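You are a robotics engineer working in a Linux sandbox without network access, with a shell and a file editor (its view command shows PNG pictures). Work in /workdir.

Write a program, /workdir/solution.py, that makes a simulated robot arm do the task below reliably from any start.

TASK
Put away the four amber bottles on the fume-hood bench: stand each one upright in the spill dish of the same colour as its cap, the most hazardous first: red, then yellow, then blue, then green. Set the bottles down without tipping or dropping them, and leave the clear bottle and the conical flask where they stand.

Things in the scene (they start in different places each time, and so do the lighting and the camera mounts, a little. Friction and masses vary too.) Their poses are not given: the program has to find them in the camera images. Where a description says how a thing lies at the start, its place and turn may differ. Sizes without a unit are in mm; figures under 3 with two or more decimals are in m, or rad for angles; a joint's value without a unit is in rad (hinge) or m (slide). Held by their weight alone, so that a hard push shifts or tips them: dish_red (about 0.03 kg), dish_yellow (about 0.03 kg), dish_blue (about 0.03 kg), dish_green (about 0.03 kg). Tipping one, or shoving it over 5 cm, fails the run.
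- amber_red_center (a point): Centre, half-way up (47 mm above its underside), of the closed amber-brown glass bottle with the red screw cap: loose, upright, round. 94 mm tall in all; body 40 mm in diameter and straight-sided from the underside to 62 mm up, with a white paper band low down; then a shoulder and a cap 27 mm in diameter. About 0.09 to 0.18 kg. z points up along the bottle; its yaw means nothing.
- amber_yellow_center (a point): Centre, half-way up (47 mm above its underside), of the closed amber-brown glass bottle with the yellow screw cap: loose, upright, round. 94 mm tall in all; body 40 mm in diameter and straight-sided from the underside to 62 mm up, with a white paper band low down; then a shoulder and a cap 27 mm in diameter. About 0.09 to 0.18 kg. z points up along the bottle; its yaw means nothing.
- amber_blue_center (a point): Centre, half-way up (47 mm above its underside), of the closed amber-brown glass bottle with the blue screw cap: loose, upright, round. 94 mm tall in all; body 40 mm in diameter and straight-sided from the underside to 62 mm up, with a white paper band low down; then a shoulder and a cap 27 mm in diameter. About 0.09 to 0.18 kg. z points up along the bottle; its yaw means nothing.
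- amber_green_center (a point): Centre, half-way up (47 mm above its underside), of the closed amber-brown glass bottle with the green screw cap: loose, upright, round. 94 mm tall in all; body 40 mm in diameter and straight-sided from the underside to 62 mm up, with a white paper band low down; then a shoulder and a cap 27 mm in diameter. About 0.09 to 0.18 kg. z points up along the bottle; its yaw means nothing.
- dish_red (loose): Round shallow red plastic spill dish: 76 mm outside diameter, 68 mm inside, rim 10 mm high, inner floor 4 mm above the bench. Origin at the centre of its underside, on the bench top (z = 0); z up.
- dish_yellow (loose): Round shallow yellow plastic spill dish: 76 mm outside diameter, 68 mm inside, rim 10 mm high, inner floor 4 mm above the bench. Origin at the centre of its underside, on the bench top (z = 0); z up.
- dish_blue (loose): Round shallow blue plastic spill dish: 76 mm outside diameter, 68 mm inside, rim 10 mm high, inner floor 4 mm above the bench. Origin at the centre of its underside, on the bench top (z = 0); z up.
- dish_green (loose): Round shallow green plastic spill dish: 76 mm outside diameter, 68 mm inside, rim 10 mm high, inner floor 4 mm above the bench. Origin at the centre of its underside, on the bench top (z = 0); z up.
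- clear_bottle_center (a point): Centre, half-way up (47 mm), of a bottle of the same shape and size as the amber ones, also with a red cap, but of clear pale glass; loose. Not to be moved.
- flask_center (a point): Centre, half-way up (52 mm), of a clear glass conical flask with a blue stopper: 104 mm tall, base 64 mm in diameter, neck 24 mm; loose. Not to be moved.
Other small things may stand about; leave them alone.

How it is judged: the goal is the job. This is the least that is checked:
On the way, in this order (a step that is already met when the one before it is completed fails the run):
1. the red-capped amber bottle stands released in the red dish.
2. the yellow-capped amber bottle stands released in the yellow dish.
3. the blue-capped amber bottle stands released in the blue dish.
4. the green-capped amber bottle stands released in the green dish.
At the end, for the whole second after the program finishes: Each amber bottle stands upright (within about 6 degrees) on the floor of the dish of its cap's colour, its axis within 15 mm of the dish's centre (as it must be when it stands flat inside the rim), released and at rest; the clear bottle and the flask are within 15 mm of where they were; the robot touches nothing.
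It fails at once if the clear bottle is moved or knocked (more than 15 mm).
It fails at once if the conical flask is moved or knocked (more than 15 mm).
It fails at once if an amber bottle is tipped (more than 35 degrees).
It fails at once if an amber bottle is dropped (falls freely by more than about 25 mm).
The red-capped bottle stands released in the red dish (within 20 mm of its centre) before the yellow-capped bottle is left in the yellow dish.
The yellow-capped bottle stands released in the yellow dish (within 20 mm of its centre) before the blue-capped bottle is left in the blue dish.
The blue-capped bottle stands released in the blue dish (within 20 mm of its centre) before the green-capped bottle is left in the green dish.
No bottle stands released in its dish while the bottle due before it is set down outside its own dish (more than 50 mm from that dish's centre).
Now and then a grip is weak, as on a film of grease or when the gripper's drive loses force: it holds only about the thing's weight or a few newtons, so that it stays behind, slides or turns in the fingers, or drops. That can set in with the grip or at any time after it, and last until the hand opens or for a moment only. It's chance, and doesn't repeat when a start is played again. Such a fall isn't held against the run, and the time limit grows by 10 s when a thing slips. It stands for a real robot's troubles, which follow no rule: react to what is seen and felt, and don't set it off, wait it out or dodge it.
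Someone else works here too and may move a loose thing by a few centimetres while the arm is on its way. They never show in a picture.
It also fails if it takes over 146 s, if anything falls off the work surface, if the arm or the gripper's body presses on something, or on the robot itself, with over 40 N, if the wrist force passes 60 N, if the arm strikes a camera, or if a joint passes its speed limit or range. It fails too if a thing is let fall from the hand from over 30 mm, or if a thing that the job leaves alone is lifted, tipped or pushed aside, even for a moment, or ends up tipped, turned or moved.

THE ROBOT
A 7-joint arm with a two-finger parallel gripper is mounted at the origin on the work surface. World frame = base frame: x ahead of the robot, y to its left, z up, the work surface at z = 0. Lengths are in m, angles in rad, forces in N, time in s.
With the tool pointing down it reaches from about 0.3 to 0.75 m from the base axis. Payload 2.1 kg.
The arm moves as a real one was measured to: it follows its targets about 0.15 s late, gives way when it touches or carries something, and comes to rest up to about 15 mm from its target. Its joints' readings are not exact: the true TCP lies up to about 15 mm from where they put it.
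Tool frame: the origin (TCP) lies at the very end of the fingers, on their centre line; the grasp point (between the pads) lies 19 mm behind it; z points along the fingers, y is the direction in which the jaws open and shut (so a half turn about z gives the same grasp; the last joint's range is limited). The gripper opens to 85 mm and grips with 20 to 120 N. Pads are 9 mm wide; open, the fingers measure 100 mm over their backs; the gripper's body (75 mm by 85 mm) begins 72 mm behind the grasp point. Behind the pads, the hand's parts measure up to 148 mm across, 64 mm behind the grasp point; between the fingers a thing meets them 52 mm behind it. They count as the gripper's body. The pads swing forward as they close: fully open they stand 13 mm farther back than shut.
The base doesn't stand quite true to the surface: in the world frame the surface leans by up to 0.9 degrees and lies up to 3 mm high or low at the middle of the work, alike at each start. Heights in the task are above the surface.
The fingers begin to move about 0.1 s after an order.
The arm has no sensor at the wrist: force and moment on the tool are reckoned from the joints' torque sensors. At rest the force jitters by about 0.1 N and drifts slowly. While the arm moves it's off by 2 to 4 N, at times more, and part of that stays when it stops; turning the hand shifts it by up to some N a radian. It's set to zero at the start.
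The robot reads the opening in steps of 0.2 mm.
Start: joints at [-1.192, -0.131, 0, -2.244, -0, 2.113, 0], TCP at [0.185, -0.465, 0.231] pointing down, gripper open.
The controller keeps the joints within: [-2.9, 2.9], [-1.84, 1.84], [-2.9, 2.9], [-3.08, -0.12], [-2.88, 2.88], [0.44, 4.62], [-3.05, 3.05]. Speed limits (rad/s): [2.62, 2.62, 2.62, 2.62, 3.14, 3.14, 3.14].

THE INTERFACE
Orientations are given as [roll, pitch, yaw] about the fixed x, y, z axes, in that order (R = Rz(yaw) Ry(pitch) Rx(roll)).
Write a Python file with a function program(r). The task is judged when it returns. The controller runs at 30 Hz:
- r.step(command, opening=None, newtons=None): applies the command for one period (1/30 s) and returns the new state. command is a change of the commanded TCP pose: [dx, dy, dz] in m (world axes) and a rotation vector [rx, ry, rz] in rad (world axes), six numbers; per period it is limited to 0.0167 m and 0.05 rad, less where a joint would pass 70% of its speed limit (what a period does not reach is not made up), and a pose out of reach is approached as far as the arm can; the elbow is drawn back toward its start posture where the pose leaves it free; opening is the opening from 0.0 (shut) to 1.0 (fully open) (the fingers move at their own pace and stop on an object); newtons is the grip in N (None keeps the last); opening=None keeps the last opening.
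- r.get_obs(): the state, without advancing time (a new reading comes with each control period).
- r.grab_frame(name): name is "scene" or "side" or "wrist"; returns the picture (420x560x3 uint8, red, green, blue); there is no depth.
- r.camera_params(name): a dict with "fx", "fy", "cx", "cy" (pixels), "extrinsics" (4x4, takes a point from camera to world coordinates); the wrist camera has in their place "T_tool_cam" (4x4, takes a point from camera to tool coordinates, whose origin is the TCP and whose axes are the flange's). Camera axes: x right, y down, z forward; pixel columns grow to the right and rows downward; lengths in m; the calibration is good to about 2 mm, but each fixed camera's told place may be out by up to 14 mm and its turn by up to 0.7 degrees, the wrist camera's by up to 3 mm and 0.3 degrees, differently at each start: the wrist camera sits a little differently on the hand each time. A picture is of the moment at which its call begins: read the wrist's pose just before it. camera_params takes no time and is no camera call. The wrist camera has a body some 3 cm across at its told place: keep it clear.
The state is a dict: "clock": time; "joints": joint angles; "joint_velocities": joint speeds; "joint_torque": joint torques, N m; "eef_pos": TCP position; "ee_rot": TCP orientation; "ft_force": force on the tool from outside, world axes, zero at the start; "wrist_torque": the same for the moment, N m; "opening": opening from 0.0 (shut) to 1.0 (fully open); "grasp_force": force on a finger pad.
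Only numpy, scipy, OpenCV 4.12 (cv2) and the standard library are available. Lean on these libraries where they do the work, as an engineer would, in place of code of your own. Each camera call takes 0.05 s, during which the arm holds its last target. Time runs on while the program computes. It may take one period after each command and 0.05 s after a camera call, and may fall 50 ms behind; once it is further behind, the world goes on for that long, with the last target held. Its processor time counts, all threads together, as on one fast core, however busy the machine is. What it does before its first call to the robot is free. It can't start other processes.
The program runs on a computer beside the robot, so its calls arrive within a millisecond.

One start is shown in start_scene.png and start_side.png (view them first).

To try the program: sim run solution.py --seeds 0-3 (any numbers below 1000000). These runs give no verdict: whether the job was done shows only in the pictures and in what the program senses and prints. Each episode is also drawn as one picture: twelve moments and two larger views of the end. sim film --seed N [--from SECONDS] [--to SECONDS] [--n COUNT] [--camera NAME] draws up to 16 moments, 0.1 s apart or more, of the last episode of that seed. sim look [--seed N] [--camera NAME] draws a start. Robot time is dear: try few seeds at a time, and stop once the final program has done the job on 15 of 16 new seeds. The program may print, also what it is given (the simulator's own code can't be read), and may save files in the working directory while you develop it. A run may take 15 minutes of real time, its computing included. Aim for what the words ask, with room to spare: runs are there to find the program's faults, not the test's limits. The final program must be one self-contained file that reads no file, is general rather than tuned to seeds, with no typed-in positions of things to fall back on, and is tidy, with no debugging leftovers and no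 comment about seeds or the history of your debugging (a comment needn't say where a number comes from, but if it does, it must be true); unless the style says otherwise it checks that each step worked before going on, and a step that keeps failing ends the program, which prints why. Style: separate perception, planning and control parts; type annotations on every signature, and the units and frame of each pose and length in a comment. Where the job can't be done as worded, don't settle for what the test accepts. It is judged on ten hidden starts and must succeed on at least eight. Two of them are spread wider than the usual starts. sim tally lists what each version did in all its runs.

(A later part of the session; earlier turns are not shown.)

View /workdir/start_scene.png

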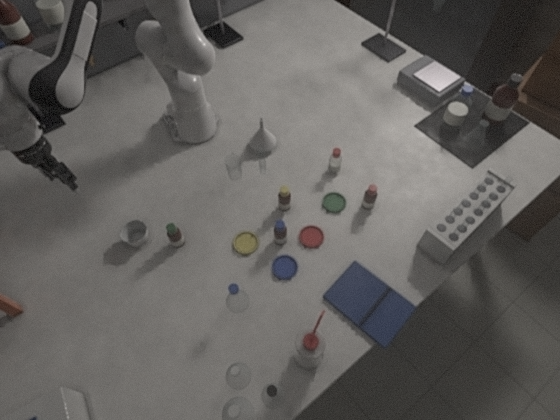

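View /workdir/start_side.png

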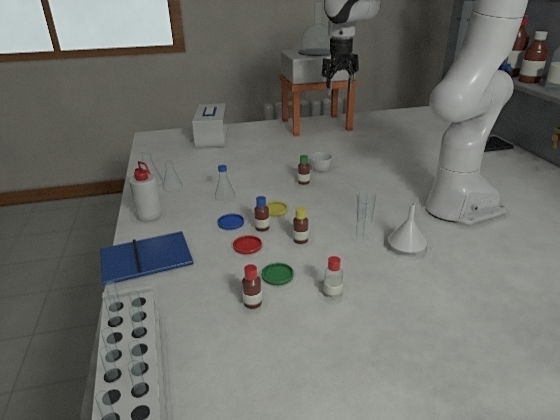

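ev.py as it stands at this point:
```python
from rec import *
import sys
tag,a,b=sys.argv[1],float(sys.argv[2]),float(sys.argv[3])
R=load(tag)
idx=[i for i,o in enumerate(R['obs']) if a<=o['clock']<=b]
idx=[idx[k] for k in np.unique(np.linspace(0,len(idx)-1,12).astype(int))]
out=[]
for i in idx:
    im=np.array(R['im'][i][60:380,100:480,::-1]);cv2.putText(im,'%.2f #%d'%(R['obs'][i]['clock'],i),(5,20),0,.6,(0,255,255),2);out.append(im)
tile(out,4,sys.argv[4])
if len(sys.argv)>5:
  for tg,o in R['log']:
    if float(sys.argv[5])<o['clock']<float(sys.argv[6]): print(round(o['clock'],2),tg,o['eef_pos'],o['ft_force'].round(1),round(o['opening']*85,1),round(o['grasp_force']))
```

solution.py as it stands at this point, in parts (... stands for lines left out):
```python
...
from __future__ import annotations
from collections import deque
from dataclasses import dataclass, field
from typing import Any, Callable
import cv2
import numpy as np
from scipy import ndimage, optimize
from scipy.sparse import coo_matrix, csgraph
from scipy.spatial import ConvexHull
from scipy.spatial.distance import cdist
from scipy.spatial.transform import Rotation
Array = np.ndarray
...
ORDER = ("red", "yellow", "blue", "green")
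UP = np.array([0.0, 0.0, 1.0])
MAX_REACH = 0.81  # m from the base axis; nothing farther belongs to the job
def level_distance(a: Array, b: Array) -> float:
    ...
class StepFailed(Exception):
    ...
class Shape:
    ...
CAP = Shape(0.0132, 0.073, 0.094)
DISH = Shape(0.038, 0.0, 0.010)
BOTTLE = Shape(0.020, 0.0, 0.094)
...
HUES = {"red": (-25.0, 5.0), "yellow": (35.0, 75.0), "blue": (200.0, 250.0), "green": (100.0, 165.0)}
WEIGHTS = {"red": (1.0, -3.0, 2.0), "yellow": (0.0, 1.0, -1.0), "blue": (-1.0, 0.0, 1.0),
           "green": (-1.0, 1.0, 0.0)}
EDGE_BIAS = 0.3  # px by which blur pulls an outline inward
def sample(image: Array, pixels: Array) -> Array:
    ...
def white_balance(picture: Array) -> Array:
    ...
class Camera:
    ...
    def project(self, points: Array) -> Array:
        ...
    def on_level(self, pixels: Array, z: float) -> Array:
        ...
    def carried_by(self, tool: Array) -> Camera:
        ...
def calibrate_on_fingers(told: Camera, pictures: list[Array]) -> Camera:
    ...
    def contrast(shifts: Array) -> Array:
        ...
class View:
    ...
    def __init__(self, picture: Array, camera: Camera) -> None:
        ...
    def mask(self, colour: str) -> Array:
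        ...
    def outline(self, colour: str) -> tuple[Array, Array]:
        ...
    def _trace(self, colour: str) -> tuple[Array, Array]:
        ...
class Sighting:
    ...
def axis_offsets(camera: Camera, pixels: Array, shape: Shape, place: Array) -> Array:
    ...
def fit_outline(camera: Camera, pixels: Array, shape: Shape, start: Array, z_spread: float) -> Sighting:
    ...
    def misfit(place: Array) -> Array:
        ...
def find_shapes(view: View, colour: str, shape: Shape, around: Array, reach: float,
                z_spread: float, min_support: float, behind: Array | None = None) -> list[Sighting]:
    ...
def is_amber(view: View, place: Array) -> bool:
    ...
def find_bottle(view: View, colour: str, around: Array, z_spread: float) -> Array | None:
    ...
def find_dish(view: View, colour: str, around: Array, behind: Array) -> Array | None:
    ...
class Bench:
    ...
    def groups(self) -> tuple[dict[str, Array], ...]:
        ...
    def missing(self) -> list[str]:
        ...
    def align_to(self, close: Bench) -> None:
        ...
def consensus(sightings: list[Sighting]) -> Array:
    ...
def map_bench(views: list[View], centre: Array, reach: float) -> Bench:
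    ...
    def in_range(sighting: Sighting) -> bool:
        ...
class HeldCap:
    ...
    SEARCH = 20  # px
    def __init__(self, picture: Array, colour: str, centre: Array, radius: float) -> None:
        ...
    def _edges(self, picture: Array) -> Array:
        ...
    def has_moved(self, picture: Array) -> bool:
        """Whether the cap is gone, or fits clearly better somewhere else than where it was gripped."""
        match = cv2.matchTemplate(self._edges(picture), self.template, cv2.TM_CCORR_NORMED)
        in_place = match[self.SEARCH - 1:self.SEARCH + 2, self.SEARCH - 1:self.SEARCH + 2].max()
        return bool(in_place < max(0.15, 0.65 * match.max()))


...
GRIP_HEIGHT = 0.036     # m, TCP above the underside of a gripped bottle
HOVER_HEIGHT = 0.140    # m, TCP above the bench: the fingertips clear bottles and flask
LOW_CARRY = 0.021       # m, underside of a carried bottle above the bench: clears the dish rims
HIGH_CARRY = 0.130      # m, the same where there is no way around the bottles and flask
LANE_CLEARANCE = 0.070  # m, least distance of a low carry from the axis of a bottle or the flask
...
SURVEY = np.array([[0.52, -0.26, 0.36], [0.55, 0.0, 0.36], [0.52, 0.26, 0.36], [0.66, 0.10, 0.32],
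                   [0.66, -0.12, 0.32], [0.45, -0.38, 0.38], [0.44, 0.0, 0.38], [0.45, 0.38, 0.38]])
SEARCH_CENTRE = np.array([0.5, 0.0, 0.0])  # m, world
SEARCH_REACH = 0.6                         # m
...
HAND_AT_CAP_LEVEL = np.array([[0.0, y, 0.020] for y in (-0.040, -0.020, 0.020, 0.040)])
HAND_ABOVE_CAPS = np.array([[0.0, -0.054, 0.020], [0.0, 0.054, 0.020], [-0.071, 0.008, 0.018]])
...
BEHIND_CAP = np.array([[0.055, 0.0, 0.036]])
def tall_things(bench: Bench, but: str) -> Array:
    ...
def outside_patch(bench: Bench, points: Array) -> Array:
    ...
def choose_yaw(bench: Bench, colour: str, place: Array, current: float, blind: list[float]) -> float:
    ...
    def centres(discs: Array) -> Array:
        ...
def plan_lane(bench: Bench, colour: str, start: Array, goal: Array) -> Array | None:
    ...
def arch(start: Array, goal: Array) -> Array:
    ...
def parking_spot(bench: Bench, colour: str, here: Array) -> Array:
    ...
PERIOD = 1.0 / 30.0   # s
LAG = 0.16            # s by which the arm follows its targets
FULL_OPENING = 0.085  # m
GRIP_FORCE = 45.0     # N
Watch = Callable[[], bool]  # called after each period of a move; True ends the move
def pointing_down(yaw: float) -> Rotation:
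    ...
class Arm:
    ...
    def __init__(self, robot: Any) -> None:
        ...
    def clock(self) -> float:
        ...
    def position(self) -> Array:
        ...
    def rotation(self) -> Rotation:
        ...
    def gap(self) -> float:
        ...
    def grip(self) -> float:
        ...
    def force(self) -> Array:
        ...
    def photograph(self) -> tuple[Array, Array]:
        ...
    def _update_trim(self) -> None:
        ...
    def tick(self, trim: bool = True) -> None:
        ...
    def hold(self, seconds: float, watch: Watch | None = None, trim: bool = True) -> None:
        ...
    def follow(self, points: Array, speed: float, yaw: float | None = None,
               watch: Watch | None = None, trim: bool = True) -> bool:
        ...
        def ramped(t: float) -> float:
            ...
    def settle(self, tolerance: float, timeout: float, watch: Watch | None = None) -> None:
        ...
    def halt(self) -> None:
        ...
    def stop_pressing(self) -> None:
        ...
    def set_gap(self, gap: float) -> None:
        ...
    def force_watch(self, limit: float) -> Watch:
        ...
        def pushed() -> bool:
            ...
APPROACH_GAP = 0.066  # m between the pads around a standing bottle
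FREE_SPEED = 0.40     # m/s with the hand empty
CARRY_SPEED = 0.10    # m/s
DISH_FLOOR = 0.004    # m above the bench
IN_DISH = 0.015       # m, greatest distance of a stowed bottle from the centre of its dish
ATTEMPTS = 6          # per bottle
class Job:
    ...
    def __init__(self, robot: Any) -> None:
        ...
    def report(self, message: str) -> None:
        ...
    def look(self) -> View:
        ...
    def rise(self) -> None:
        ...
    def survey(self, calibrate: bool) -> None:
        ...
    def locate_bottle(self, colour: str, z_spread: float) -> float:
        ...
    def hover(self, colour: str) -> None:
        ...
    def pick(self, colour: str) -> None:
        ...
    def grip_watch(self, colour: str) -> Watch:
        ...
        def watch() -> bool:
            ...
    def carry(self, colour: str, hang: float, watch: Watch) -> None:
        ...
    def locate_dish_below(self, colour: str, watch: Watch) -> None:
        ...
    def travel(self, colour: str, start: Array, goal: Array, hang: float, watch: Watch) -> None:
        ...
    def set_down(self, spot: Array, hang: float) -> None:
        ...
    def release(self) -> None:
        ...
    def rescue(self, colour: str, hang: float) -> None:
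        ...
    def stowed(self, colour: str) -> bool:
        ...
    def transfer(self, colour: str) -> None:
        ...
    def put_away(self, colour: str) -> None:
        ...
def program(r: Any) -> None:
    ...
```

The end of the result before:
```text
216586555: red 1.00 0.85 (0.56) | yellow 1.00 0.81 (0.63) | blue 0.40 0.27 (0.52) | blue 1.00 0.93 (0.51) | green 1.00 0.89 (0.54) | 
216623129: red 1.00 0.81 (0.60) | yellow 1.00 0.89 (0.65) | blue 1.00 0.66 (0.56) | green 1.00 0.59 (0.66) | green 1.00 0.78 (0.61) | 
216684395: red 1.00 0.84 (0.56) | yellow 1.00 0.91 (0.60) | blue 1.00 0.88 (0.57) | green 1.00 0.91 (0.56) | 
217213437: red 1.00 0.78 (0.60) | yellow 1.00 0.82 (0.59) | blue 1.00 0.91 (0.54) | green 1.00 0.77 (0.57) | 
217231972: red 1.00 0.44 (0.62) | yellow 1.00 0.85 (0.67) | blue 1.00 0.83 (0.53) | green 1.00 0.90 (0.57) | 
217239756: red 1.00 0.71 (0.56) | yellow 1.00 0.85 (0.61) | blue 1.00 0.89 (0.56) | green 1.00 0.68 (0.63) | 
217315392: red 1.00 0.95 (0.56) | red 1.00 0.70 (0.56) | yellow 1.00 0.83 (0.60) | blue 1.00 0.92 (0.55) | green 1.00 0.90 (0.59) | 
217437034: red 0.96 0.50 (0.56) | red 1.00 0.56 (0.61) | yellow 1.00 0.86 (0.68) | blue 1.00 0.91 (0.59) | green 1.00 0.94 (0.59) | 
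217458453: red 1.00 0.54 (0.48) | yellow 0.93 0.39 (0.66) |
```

```bash
cd /workdir; sed -i 's/0.65 \* match.max()/0.7 * match.max()/' solution.py; mv data/run_* old/; python3 mkdev.py; sim run dev.py --seeds 14,15 | grep -v drawn
cat > x_inj.py <<'E'
_travel=Job.travel; _pl=plan_lane; DONE=set(); _pick=Job.pick
def plan_lane(b,c,s,g):
    if c=='blue' and 'hb' not in DONE: DONE.add('hb'); return None
    return _pl(b,c,s,g)
def pick(s,c):
    _pick(s,c)
    if c=='yellow' and c not in DONE:
        DONE.add(c); y=choose_yaw(s.bench,c,s.bench.dishes[c],s.arm.yaw,[]); s.bench.dishes[c]=s.bench.dishes[c]-.04*np.array([np.cos(y),np.sin(y),0]); print('dish belief shifted')
Job.pick=pick
def travel(s,c,start,goal,hang,watch):
    if c in('red','green') and c not in DONE:
        DONE.add(c); t0=s.arm.clock; tick=s.arm.tick
        def tk(trim=True):
            dt=s.arm.clock-t0
            s.arm._opening=(.041/.085 if 1.0<dt<(1.2 if c=='red' else 1.7) else 0.0)
            if dt>1.7: s.arm.tick=tick
            tick(trim)
        s.arm.tick=tk; print('drop injected at',t0+1)
    _travel(s,c,start,goal,hang,watch)
Job.travel=travel
E
python3 mkdev.py x_inj.py; cp dev.py inj.py; sim run inj.py --seeds 16,17
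```

```text
seed 14: ran (65.82 s, 0.22 s of it while the program computed)
  peaks (forces smoothed over 0.04 s; joint_speed as a share of its limit): {'wrist_N': 9.3, 'joint_speed': 0.42}
  printed:
        survey 0.0 6.3 [-0.0016  0.0008  0.0006]
      20.1 s  red: the bottle stands 4 mm from the centre of its dish
      34.9 s  yellow: the bottle stands 4 mm from the centre of its dish
      51.1 s  blue: the bottle stands 3 mm from the centre of its dish
      64.4 s  green: the bottle stands 3 mm from the centre of its dish
      64.4 s  all four bottles are in their dishes
    rec 217936202
seed 15: ran (66.78 s, 0.17 s of it while the program computed)
  peaks (forces smoothed over 0.04 s; joint_speed as a share of its limit): {'wrist_N': 8.35, 'joint_speed': 0.55}
  printed:
        survey 0.0 6.5 [ 0.     -0.0026  0.0018]
      22.6 s  red: the bottle stands 3 mm from the centre of its dish
      36.1 s  yellow: the bottle stands 4 mm from the centre of its dish
      52.0 s  blue: the bottle stands 6 mm from the centre of its dish
      65.4 s  green: the bottle stands 9 mm from the centre of its dish
      65.4 s  all four bottles are in their dishes
    rec 218076659
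2 run
seed 16: ran (91.03 s, 0.22 s of it while the program computed)
  peaks (forces smoothed over 0.04 s; joint_speed as a share of its limit): {'wrist_N': 13.38, 'joint_speed': 0.53}; upsets: ['amber_red was moved 20 mm at 7.4 s']
  printed:
        survey 0.0 7.0 [-0.002  -0.0004  0.0018]
    drop injected at 15.3833
      15.6 s  red: the grip went to 13 N at a gap of 39 mm; putting the bottle down
      31.7 s  red: the bottle stands 3 mm from the centre of its dish
    dish belief shifted
      49.6 s  yellow: the bottle stands 9 mm from the centre of its dish
      56.9 s  no free lane: carrying over the top
      66.0 s  blue: the bottle stands 6 mm from the centre of its dish
    drop injected at 73.7833
      74.0 s  green: the grip went to 11 N at a gap of 39 mm; putting the bottle down
      89.6 s  green: the bottle stands 4 mm from the centre of its dish
      89.6 s  all four bottles are in their dishes
    rec 218343040
seed 17: ran (108.67 s, 1.01 s of it while the program computed)
  peaks (forces smoothed over 0.04 s; joint_speed as a share of its limit): {'wrist_N': 16.84, 'joint_speed': 0.69}
  printed:
        survey 0.0 6.7 [ 0.0012 -0.0002  0.0018]
    drop injected at 14.3
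      14.5 s  red: the grip went to 13 N at a gap of 39 mm; putting the bottle down
      31.0 s  red: the bottle stands 5 mm from the centre of its dish
    dish belief shifted
      37.2 s  yellow: the grip went to 15 N at a gap of 39 mm; putting the bottle down
      59.6 s  yellow: the bottle stands 5 mm from the centre of its dish
      66.9 s  no free lane: carrying over the top
      78.3 s  blue: the bottle stands 4 mm from the centre of its dish
    drop injected at 85.95
      86.1 s  green: the grip went to 12 N at a gap of 39 mm; putting the bottle down
      90.1 s  green: the bottle is not to be seen where it was
      92.4 s  green: the bottle is not to be seen where it was
        survey 92.9 106.8 [ 0.0012 -0.0002  0.0018]
     106.8 s  stopped: cannot find: green bottle
    rec 218379933
seed 16 drawn, picture: /workdir/pics/film_22_16.png
seed 17 drawn, picture: /workdir/pics/film_22_17.png
2 run
```

```bash
cd /workdir; sim film --seed 17 --from 85.7 --to 88.7 --n 16 --camera wrist; python3 ev.py 218379933 85.7 93 m0.png 85.8 87.2; python3 ev.py 218379933 37 46 m1.png 37.1 38.2
```

View /workdir/pics/part_4_17.png

View /workdir/pics/film_22_17.png

```text
picture: /workdir/pics/part_4_17.png
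85.88 [0.5591 0.1267 0.0581] [0.5485 0.134  0.0603] [-1.3 -1.1  0.1] 37.9 47
85.92 [0.565  0.1208 0.0575] [0.5512 0.1321 0.0598] [ 1.  -0.7 -1.5] 37.9 47
86.0 [0.5674 0.1185 0.0573] [0.5573 0.1273 0.0585] [-1.5 -1.1  1.2] 37.9 47
86.03 [0.5732 0.1126 0.0567] [0.5597 0.125  0.0581] [ 0.4 -2.   0.4] 37.9 47
86.12 [0.5756 0.1103 0.0565] [0.5655 0.1189 0.0573] [ 0.4  1.4 -0.7] 39.3 12
86.15 [0.5655 0.1189 0.0573] [0.568  0.1163 0.0573] [-1.5 -0.2 -0.4] 40.8 0
86.18 [0.5655 0.1189 0.0573] [0.5707 0.1138 0.0574] [-0.3  0.3 -0.2] 41.0 1
86.22 [0.5655 0.1189 0.0573] [0.5726 0.1119 0.0575] [ 2.5 -4.1  0.1] 41.0 0
86.25 [0.5655 0.1189 0.0573] [0.5733 0.1112 0.0574] [ 2.  -4.5  0.4] 41.0 0
86.28 [0.5655 0.1189 0.0573] [0.573  0.1117 0.0572] [ 1.1 -4.4  1.8] 41.0 0
86.32 [0.5655 0.1189 0.0573] [0.5722 0.113  0.057 ] [ 0.6 -5.8  1.7] 41.0 0
86.35 [0.5655 0.119  0.0573] [0.5715 0.1147 0.0569] [-0.2 -3.5  1.8] 41.0 0
86.38 [0.5652 0.1191 0.0573] [0.5709 0.1163 0.0568] [-0.2 -1.6  2.4] 41.0 0
86.42 [0.5647 0.1194 0.0573] [0.5706 0.1177 0.0568] [ 0.4 -2.1  4. ] 41.0 0
86.45 [0.5637 0.12   0.0573] [0.5701 0.1189 0.0567] [-0.1 -2.6  3.3] 41.0 0
86.48 [0.5622 0.1209 0.0573] [0.5697 0.12   0.0567] [ 0.4 -2.5  2.2] 41.0 0
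86.52 [0.5602 0.1221 0.0573] [0.5693 0.1208 0.0565] [ 1.2 -2.4  2. ] 41.0 0
86.55 [0.5578 0.1236 0.0573] [0.5689 0.1215 0.0564] [ 0.3 -2.9  1. ] 41.0 0
86.58 [0.5551 0.1252 0.0573] [0.5683 0.122  0.056 ] [ 0.2 -2.4  2.3] 41.0 0
86.62 [0.5523 0.1269 0.0573] [0.5674 0.1223 0.0555] [ 0.2 -2.7  2.6] 41.0 0
86.65 [0.5495 0.1286 0.0573] [0.566  0.1227 0.0549] [ 1.3 -2.4  1. ] 41.0 0
86.68 [0.5469 0.1301 0.0573] [0.564  0.1233 0.0543] [ 1.  -2.2  0.4] 41.0 0
86.72 [0.5447 0.1314 0.0573] [0.5615 0.1241 0.0538] [ 1.9 -1.5  1.8] 41.0 0
86.75 [0.543  0.1324 0.0573] [0.5585 0.1253 0.0534] [ 1.5 -1.6  2. ] 41.0 0
86.78 [0.5418 0.1332 0.0573] [0.5554 0.1266 0.0535] [ 4.9 -4.7  9.5] 37.9 40
86.82 [0.541  0.1336 0.0573] [0.5528 0.1284 0.0545] [ 1.7 -1.5 -0.1] 37.7 46
86.85 [0.5406 0.1339 0.0573] [0.5492 0.1302 0.055 ] [ 0.2 -1.5  0.6] 37.7 46
86.88 [0.5405 0.1339 0.0573] [0.5452 0.132  0.0553] [ 1.3 -0.1  0.1] 37.7 46
86.92 [0.5405 0.1339 0.0573] [0.5414 0.1337 0.0556] [ 0.7  0.  -0.1] 37.7 46
86.95 [0.5405 0.1339 0.0573] [0.5379 0.135  0.0559] [ 0.1 -1.1  0.5] 37.7 46
86.98 [0.5405 0.1339 0.0569] [0.5351 0.1359 0.0562] [ 0.   0.5 -1.4] 37.7 46
87.02 [0.5405 0.1339 0.056 ] [0.5333 0.1364 0.0567] [-0.4  0.6 -1.7] 37.7 46
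87.05 [0.5405 0.1339 0.0547] [0.5325 0.1364 0.0572] [-0.1  0.3 -0.6] 37.7 46
87.08 [0.5405 0.1339 0.0532] [0.5325 0.1362 0.0576] [ 0.1 -0.8 -0.1] 37.7 46
87.12 [0.5405 0.1339 0.0519] [0.5329 0.1358 0.0579] [ 2.1 -1.2  0.2] 37.7 46
87.15 [0.5405 0.1339 0.051 ] [0.5337 0.1354 0.0578] [ 2.5 -2.2 -0.2] 37.7 46
87.18 [0.5405 0.1339 0.0506] [0.5343 0.1349 0.0575] [ 1.8 -0.7 -1.6] 37.7 46
37.18 [0.6964 0.038  0.0619] [0.6973 0.0378 0.0567] [-0.9  1.3 -0. ] 37.9 48
37.22 [0.6964 0.038  0.0619] [0.6971 0.0378 0.0594] [-0.5  0.1  0. ] 39.1 15
37.25 [0.6971 0.0378 0.0594] [0.6969 0.0378 0.0617] [0.5 0.6 1.6] 39.1 13
37.28 [0.6971 0.0378 0.0594] [0.6966 0.0378 0.0634] [0.2 1.7 2.9] 39.3 10
37.32 [0.6971 0.0378 0.0594] [0.6963 0.0378 0.0645] [ 1.5 -0.2  3.6] 39.3 9
37.35 [0.6971 0.0378 0.0594] [0.6961 0.0378 0.0647] [ 1.3 -1.3  3.5] 37.4 52
37.38 [0.6971 0.0378 0.0594] [0.6957 0.0378 0.0643] [ 0.8 -1.3  0.9] 37.4 52
37.42 [0.6971 0.0378 0.0594] [0.6953 0.0377 0.0636] [ 0.4 -1.2 -0.3] 37.4 52
37.45 [0.6971 0.0378 0.0594] [0.6948 0.0376 0.0628] [ 0.3 -2.2  0.8] 37.4 52
37.48 [0.6971 0.0378 0.0594] [0.6944 0.0375 0.0619] [ 0.1 -1.5  1.3] 37.4 52
37.52 [0.6971 0.0378 0.0594] [0.6941 0.0374 0.0611] [ 0.8 -0.6  1.9] 37.4 52
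37.55 [0.6971 0.0378 0.0594] [0.6938 0.0374 0.0603] [ 1.4 -0.4  0.9] 37.4 52
37.58 [0.6971 0.0378 0.0594] [0.6935 0.0373 0.0595] [ 0.5 -0.9 -0.5] 37.4 52
37.62 [0.6971 0.0378 0.0594] [0.6933 0.0372 0.059 ] [ 0.3 -0.5 -1.2] 37.4 52
37.65 [0.6971 0.0378 0.0594] [0.6931 0.0372 0.0586] [-0.  -1.  -0.4] 37.4 52
37.68 [0.6971 0.0378 0.0594] [0.6931 0.0373 0.0585] [-0.4 -0.8 -0.2] 37.4 52
37.72 [0.6971 0.0378 0.0594] [0.6931 0.0373 0.0586] [-0.1 -0.9  0.7] 37.4 52
37.75 [0.6971 0.0378 0.0594] [0.6931 0.0374 0.0586] [-0.4 -0.8  0.5] 37.4 52
37.78 [0.6971 0.0378 0.0593] [0.6931 0.0374 0.0586] [-0.2 -1.2  0.3] 37.4 52
37.82 [0.6971 0.0378 0.0587] [0.6931 0.0375 0.0586] [-0.3 -0.8  0.6] 37.4 52
37.85 [0.6971 0.0378 0.0575] [0.6932 0.0375 0.0587] [-0.2 -0.8  0.7] 37.4 52
37.88 [0.6971 0.0378 0.0557] [0.6933 0.0375 0.0587] [ 0.3 -0.8  0.8] 37.4 52
37.92 [0.6971 0.0378 0.0536] [0.6933 0.0376 0.0587] [-0.  -0.9  1.1] 37.4 52
37.95 [0.6971 0.0378 0.0518] [0.6933 0.0376 0.0587] [-0.4 -0.7  0.9] 37.4 52
37.98 [0.6971 0.0378 0.0506] [0.6932 0.0376 0.0586] [-0.4 -0.6  1.7] 37.4 52
38.02 [0.6971 0.0378 0.05  ] [0.6931 0.0376 0.0582] [-1.1 -0.5  0.6] 37.4 52
38.05 [0.6971 0.0378 0.05  ] [0.6928 0.0375 0.0575] [0.1 0.8 0.9] 37.4 52
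38.08 [0.6971 0.0378 0.05  ] [0.6924 0.0375 0.0564] [-0.4  1.2  1.1] 37.4 52
38.12 [0.6971 0.0378 0.05  ] [0.6919 0.0375 0.0552] [0.8 1.1 0.2] 37.4 52
38.15 [0.6971 0.0378 0.05  ] [0.6914 0.0374 0.0538] [ 0.9  1.5 -0.6] 37.4 52
38.18 [0.6971 0.0378 0.05  ] [0.6911 0.0374 0.0525] [ 0.4  1.1 -1.1] 37.4 52
```

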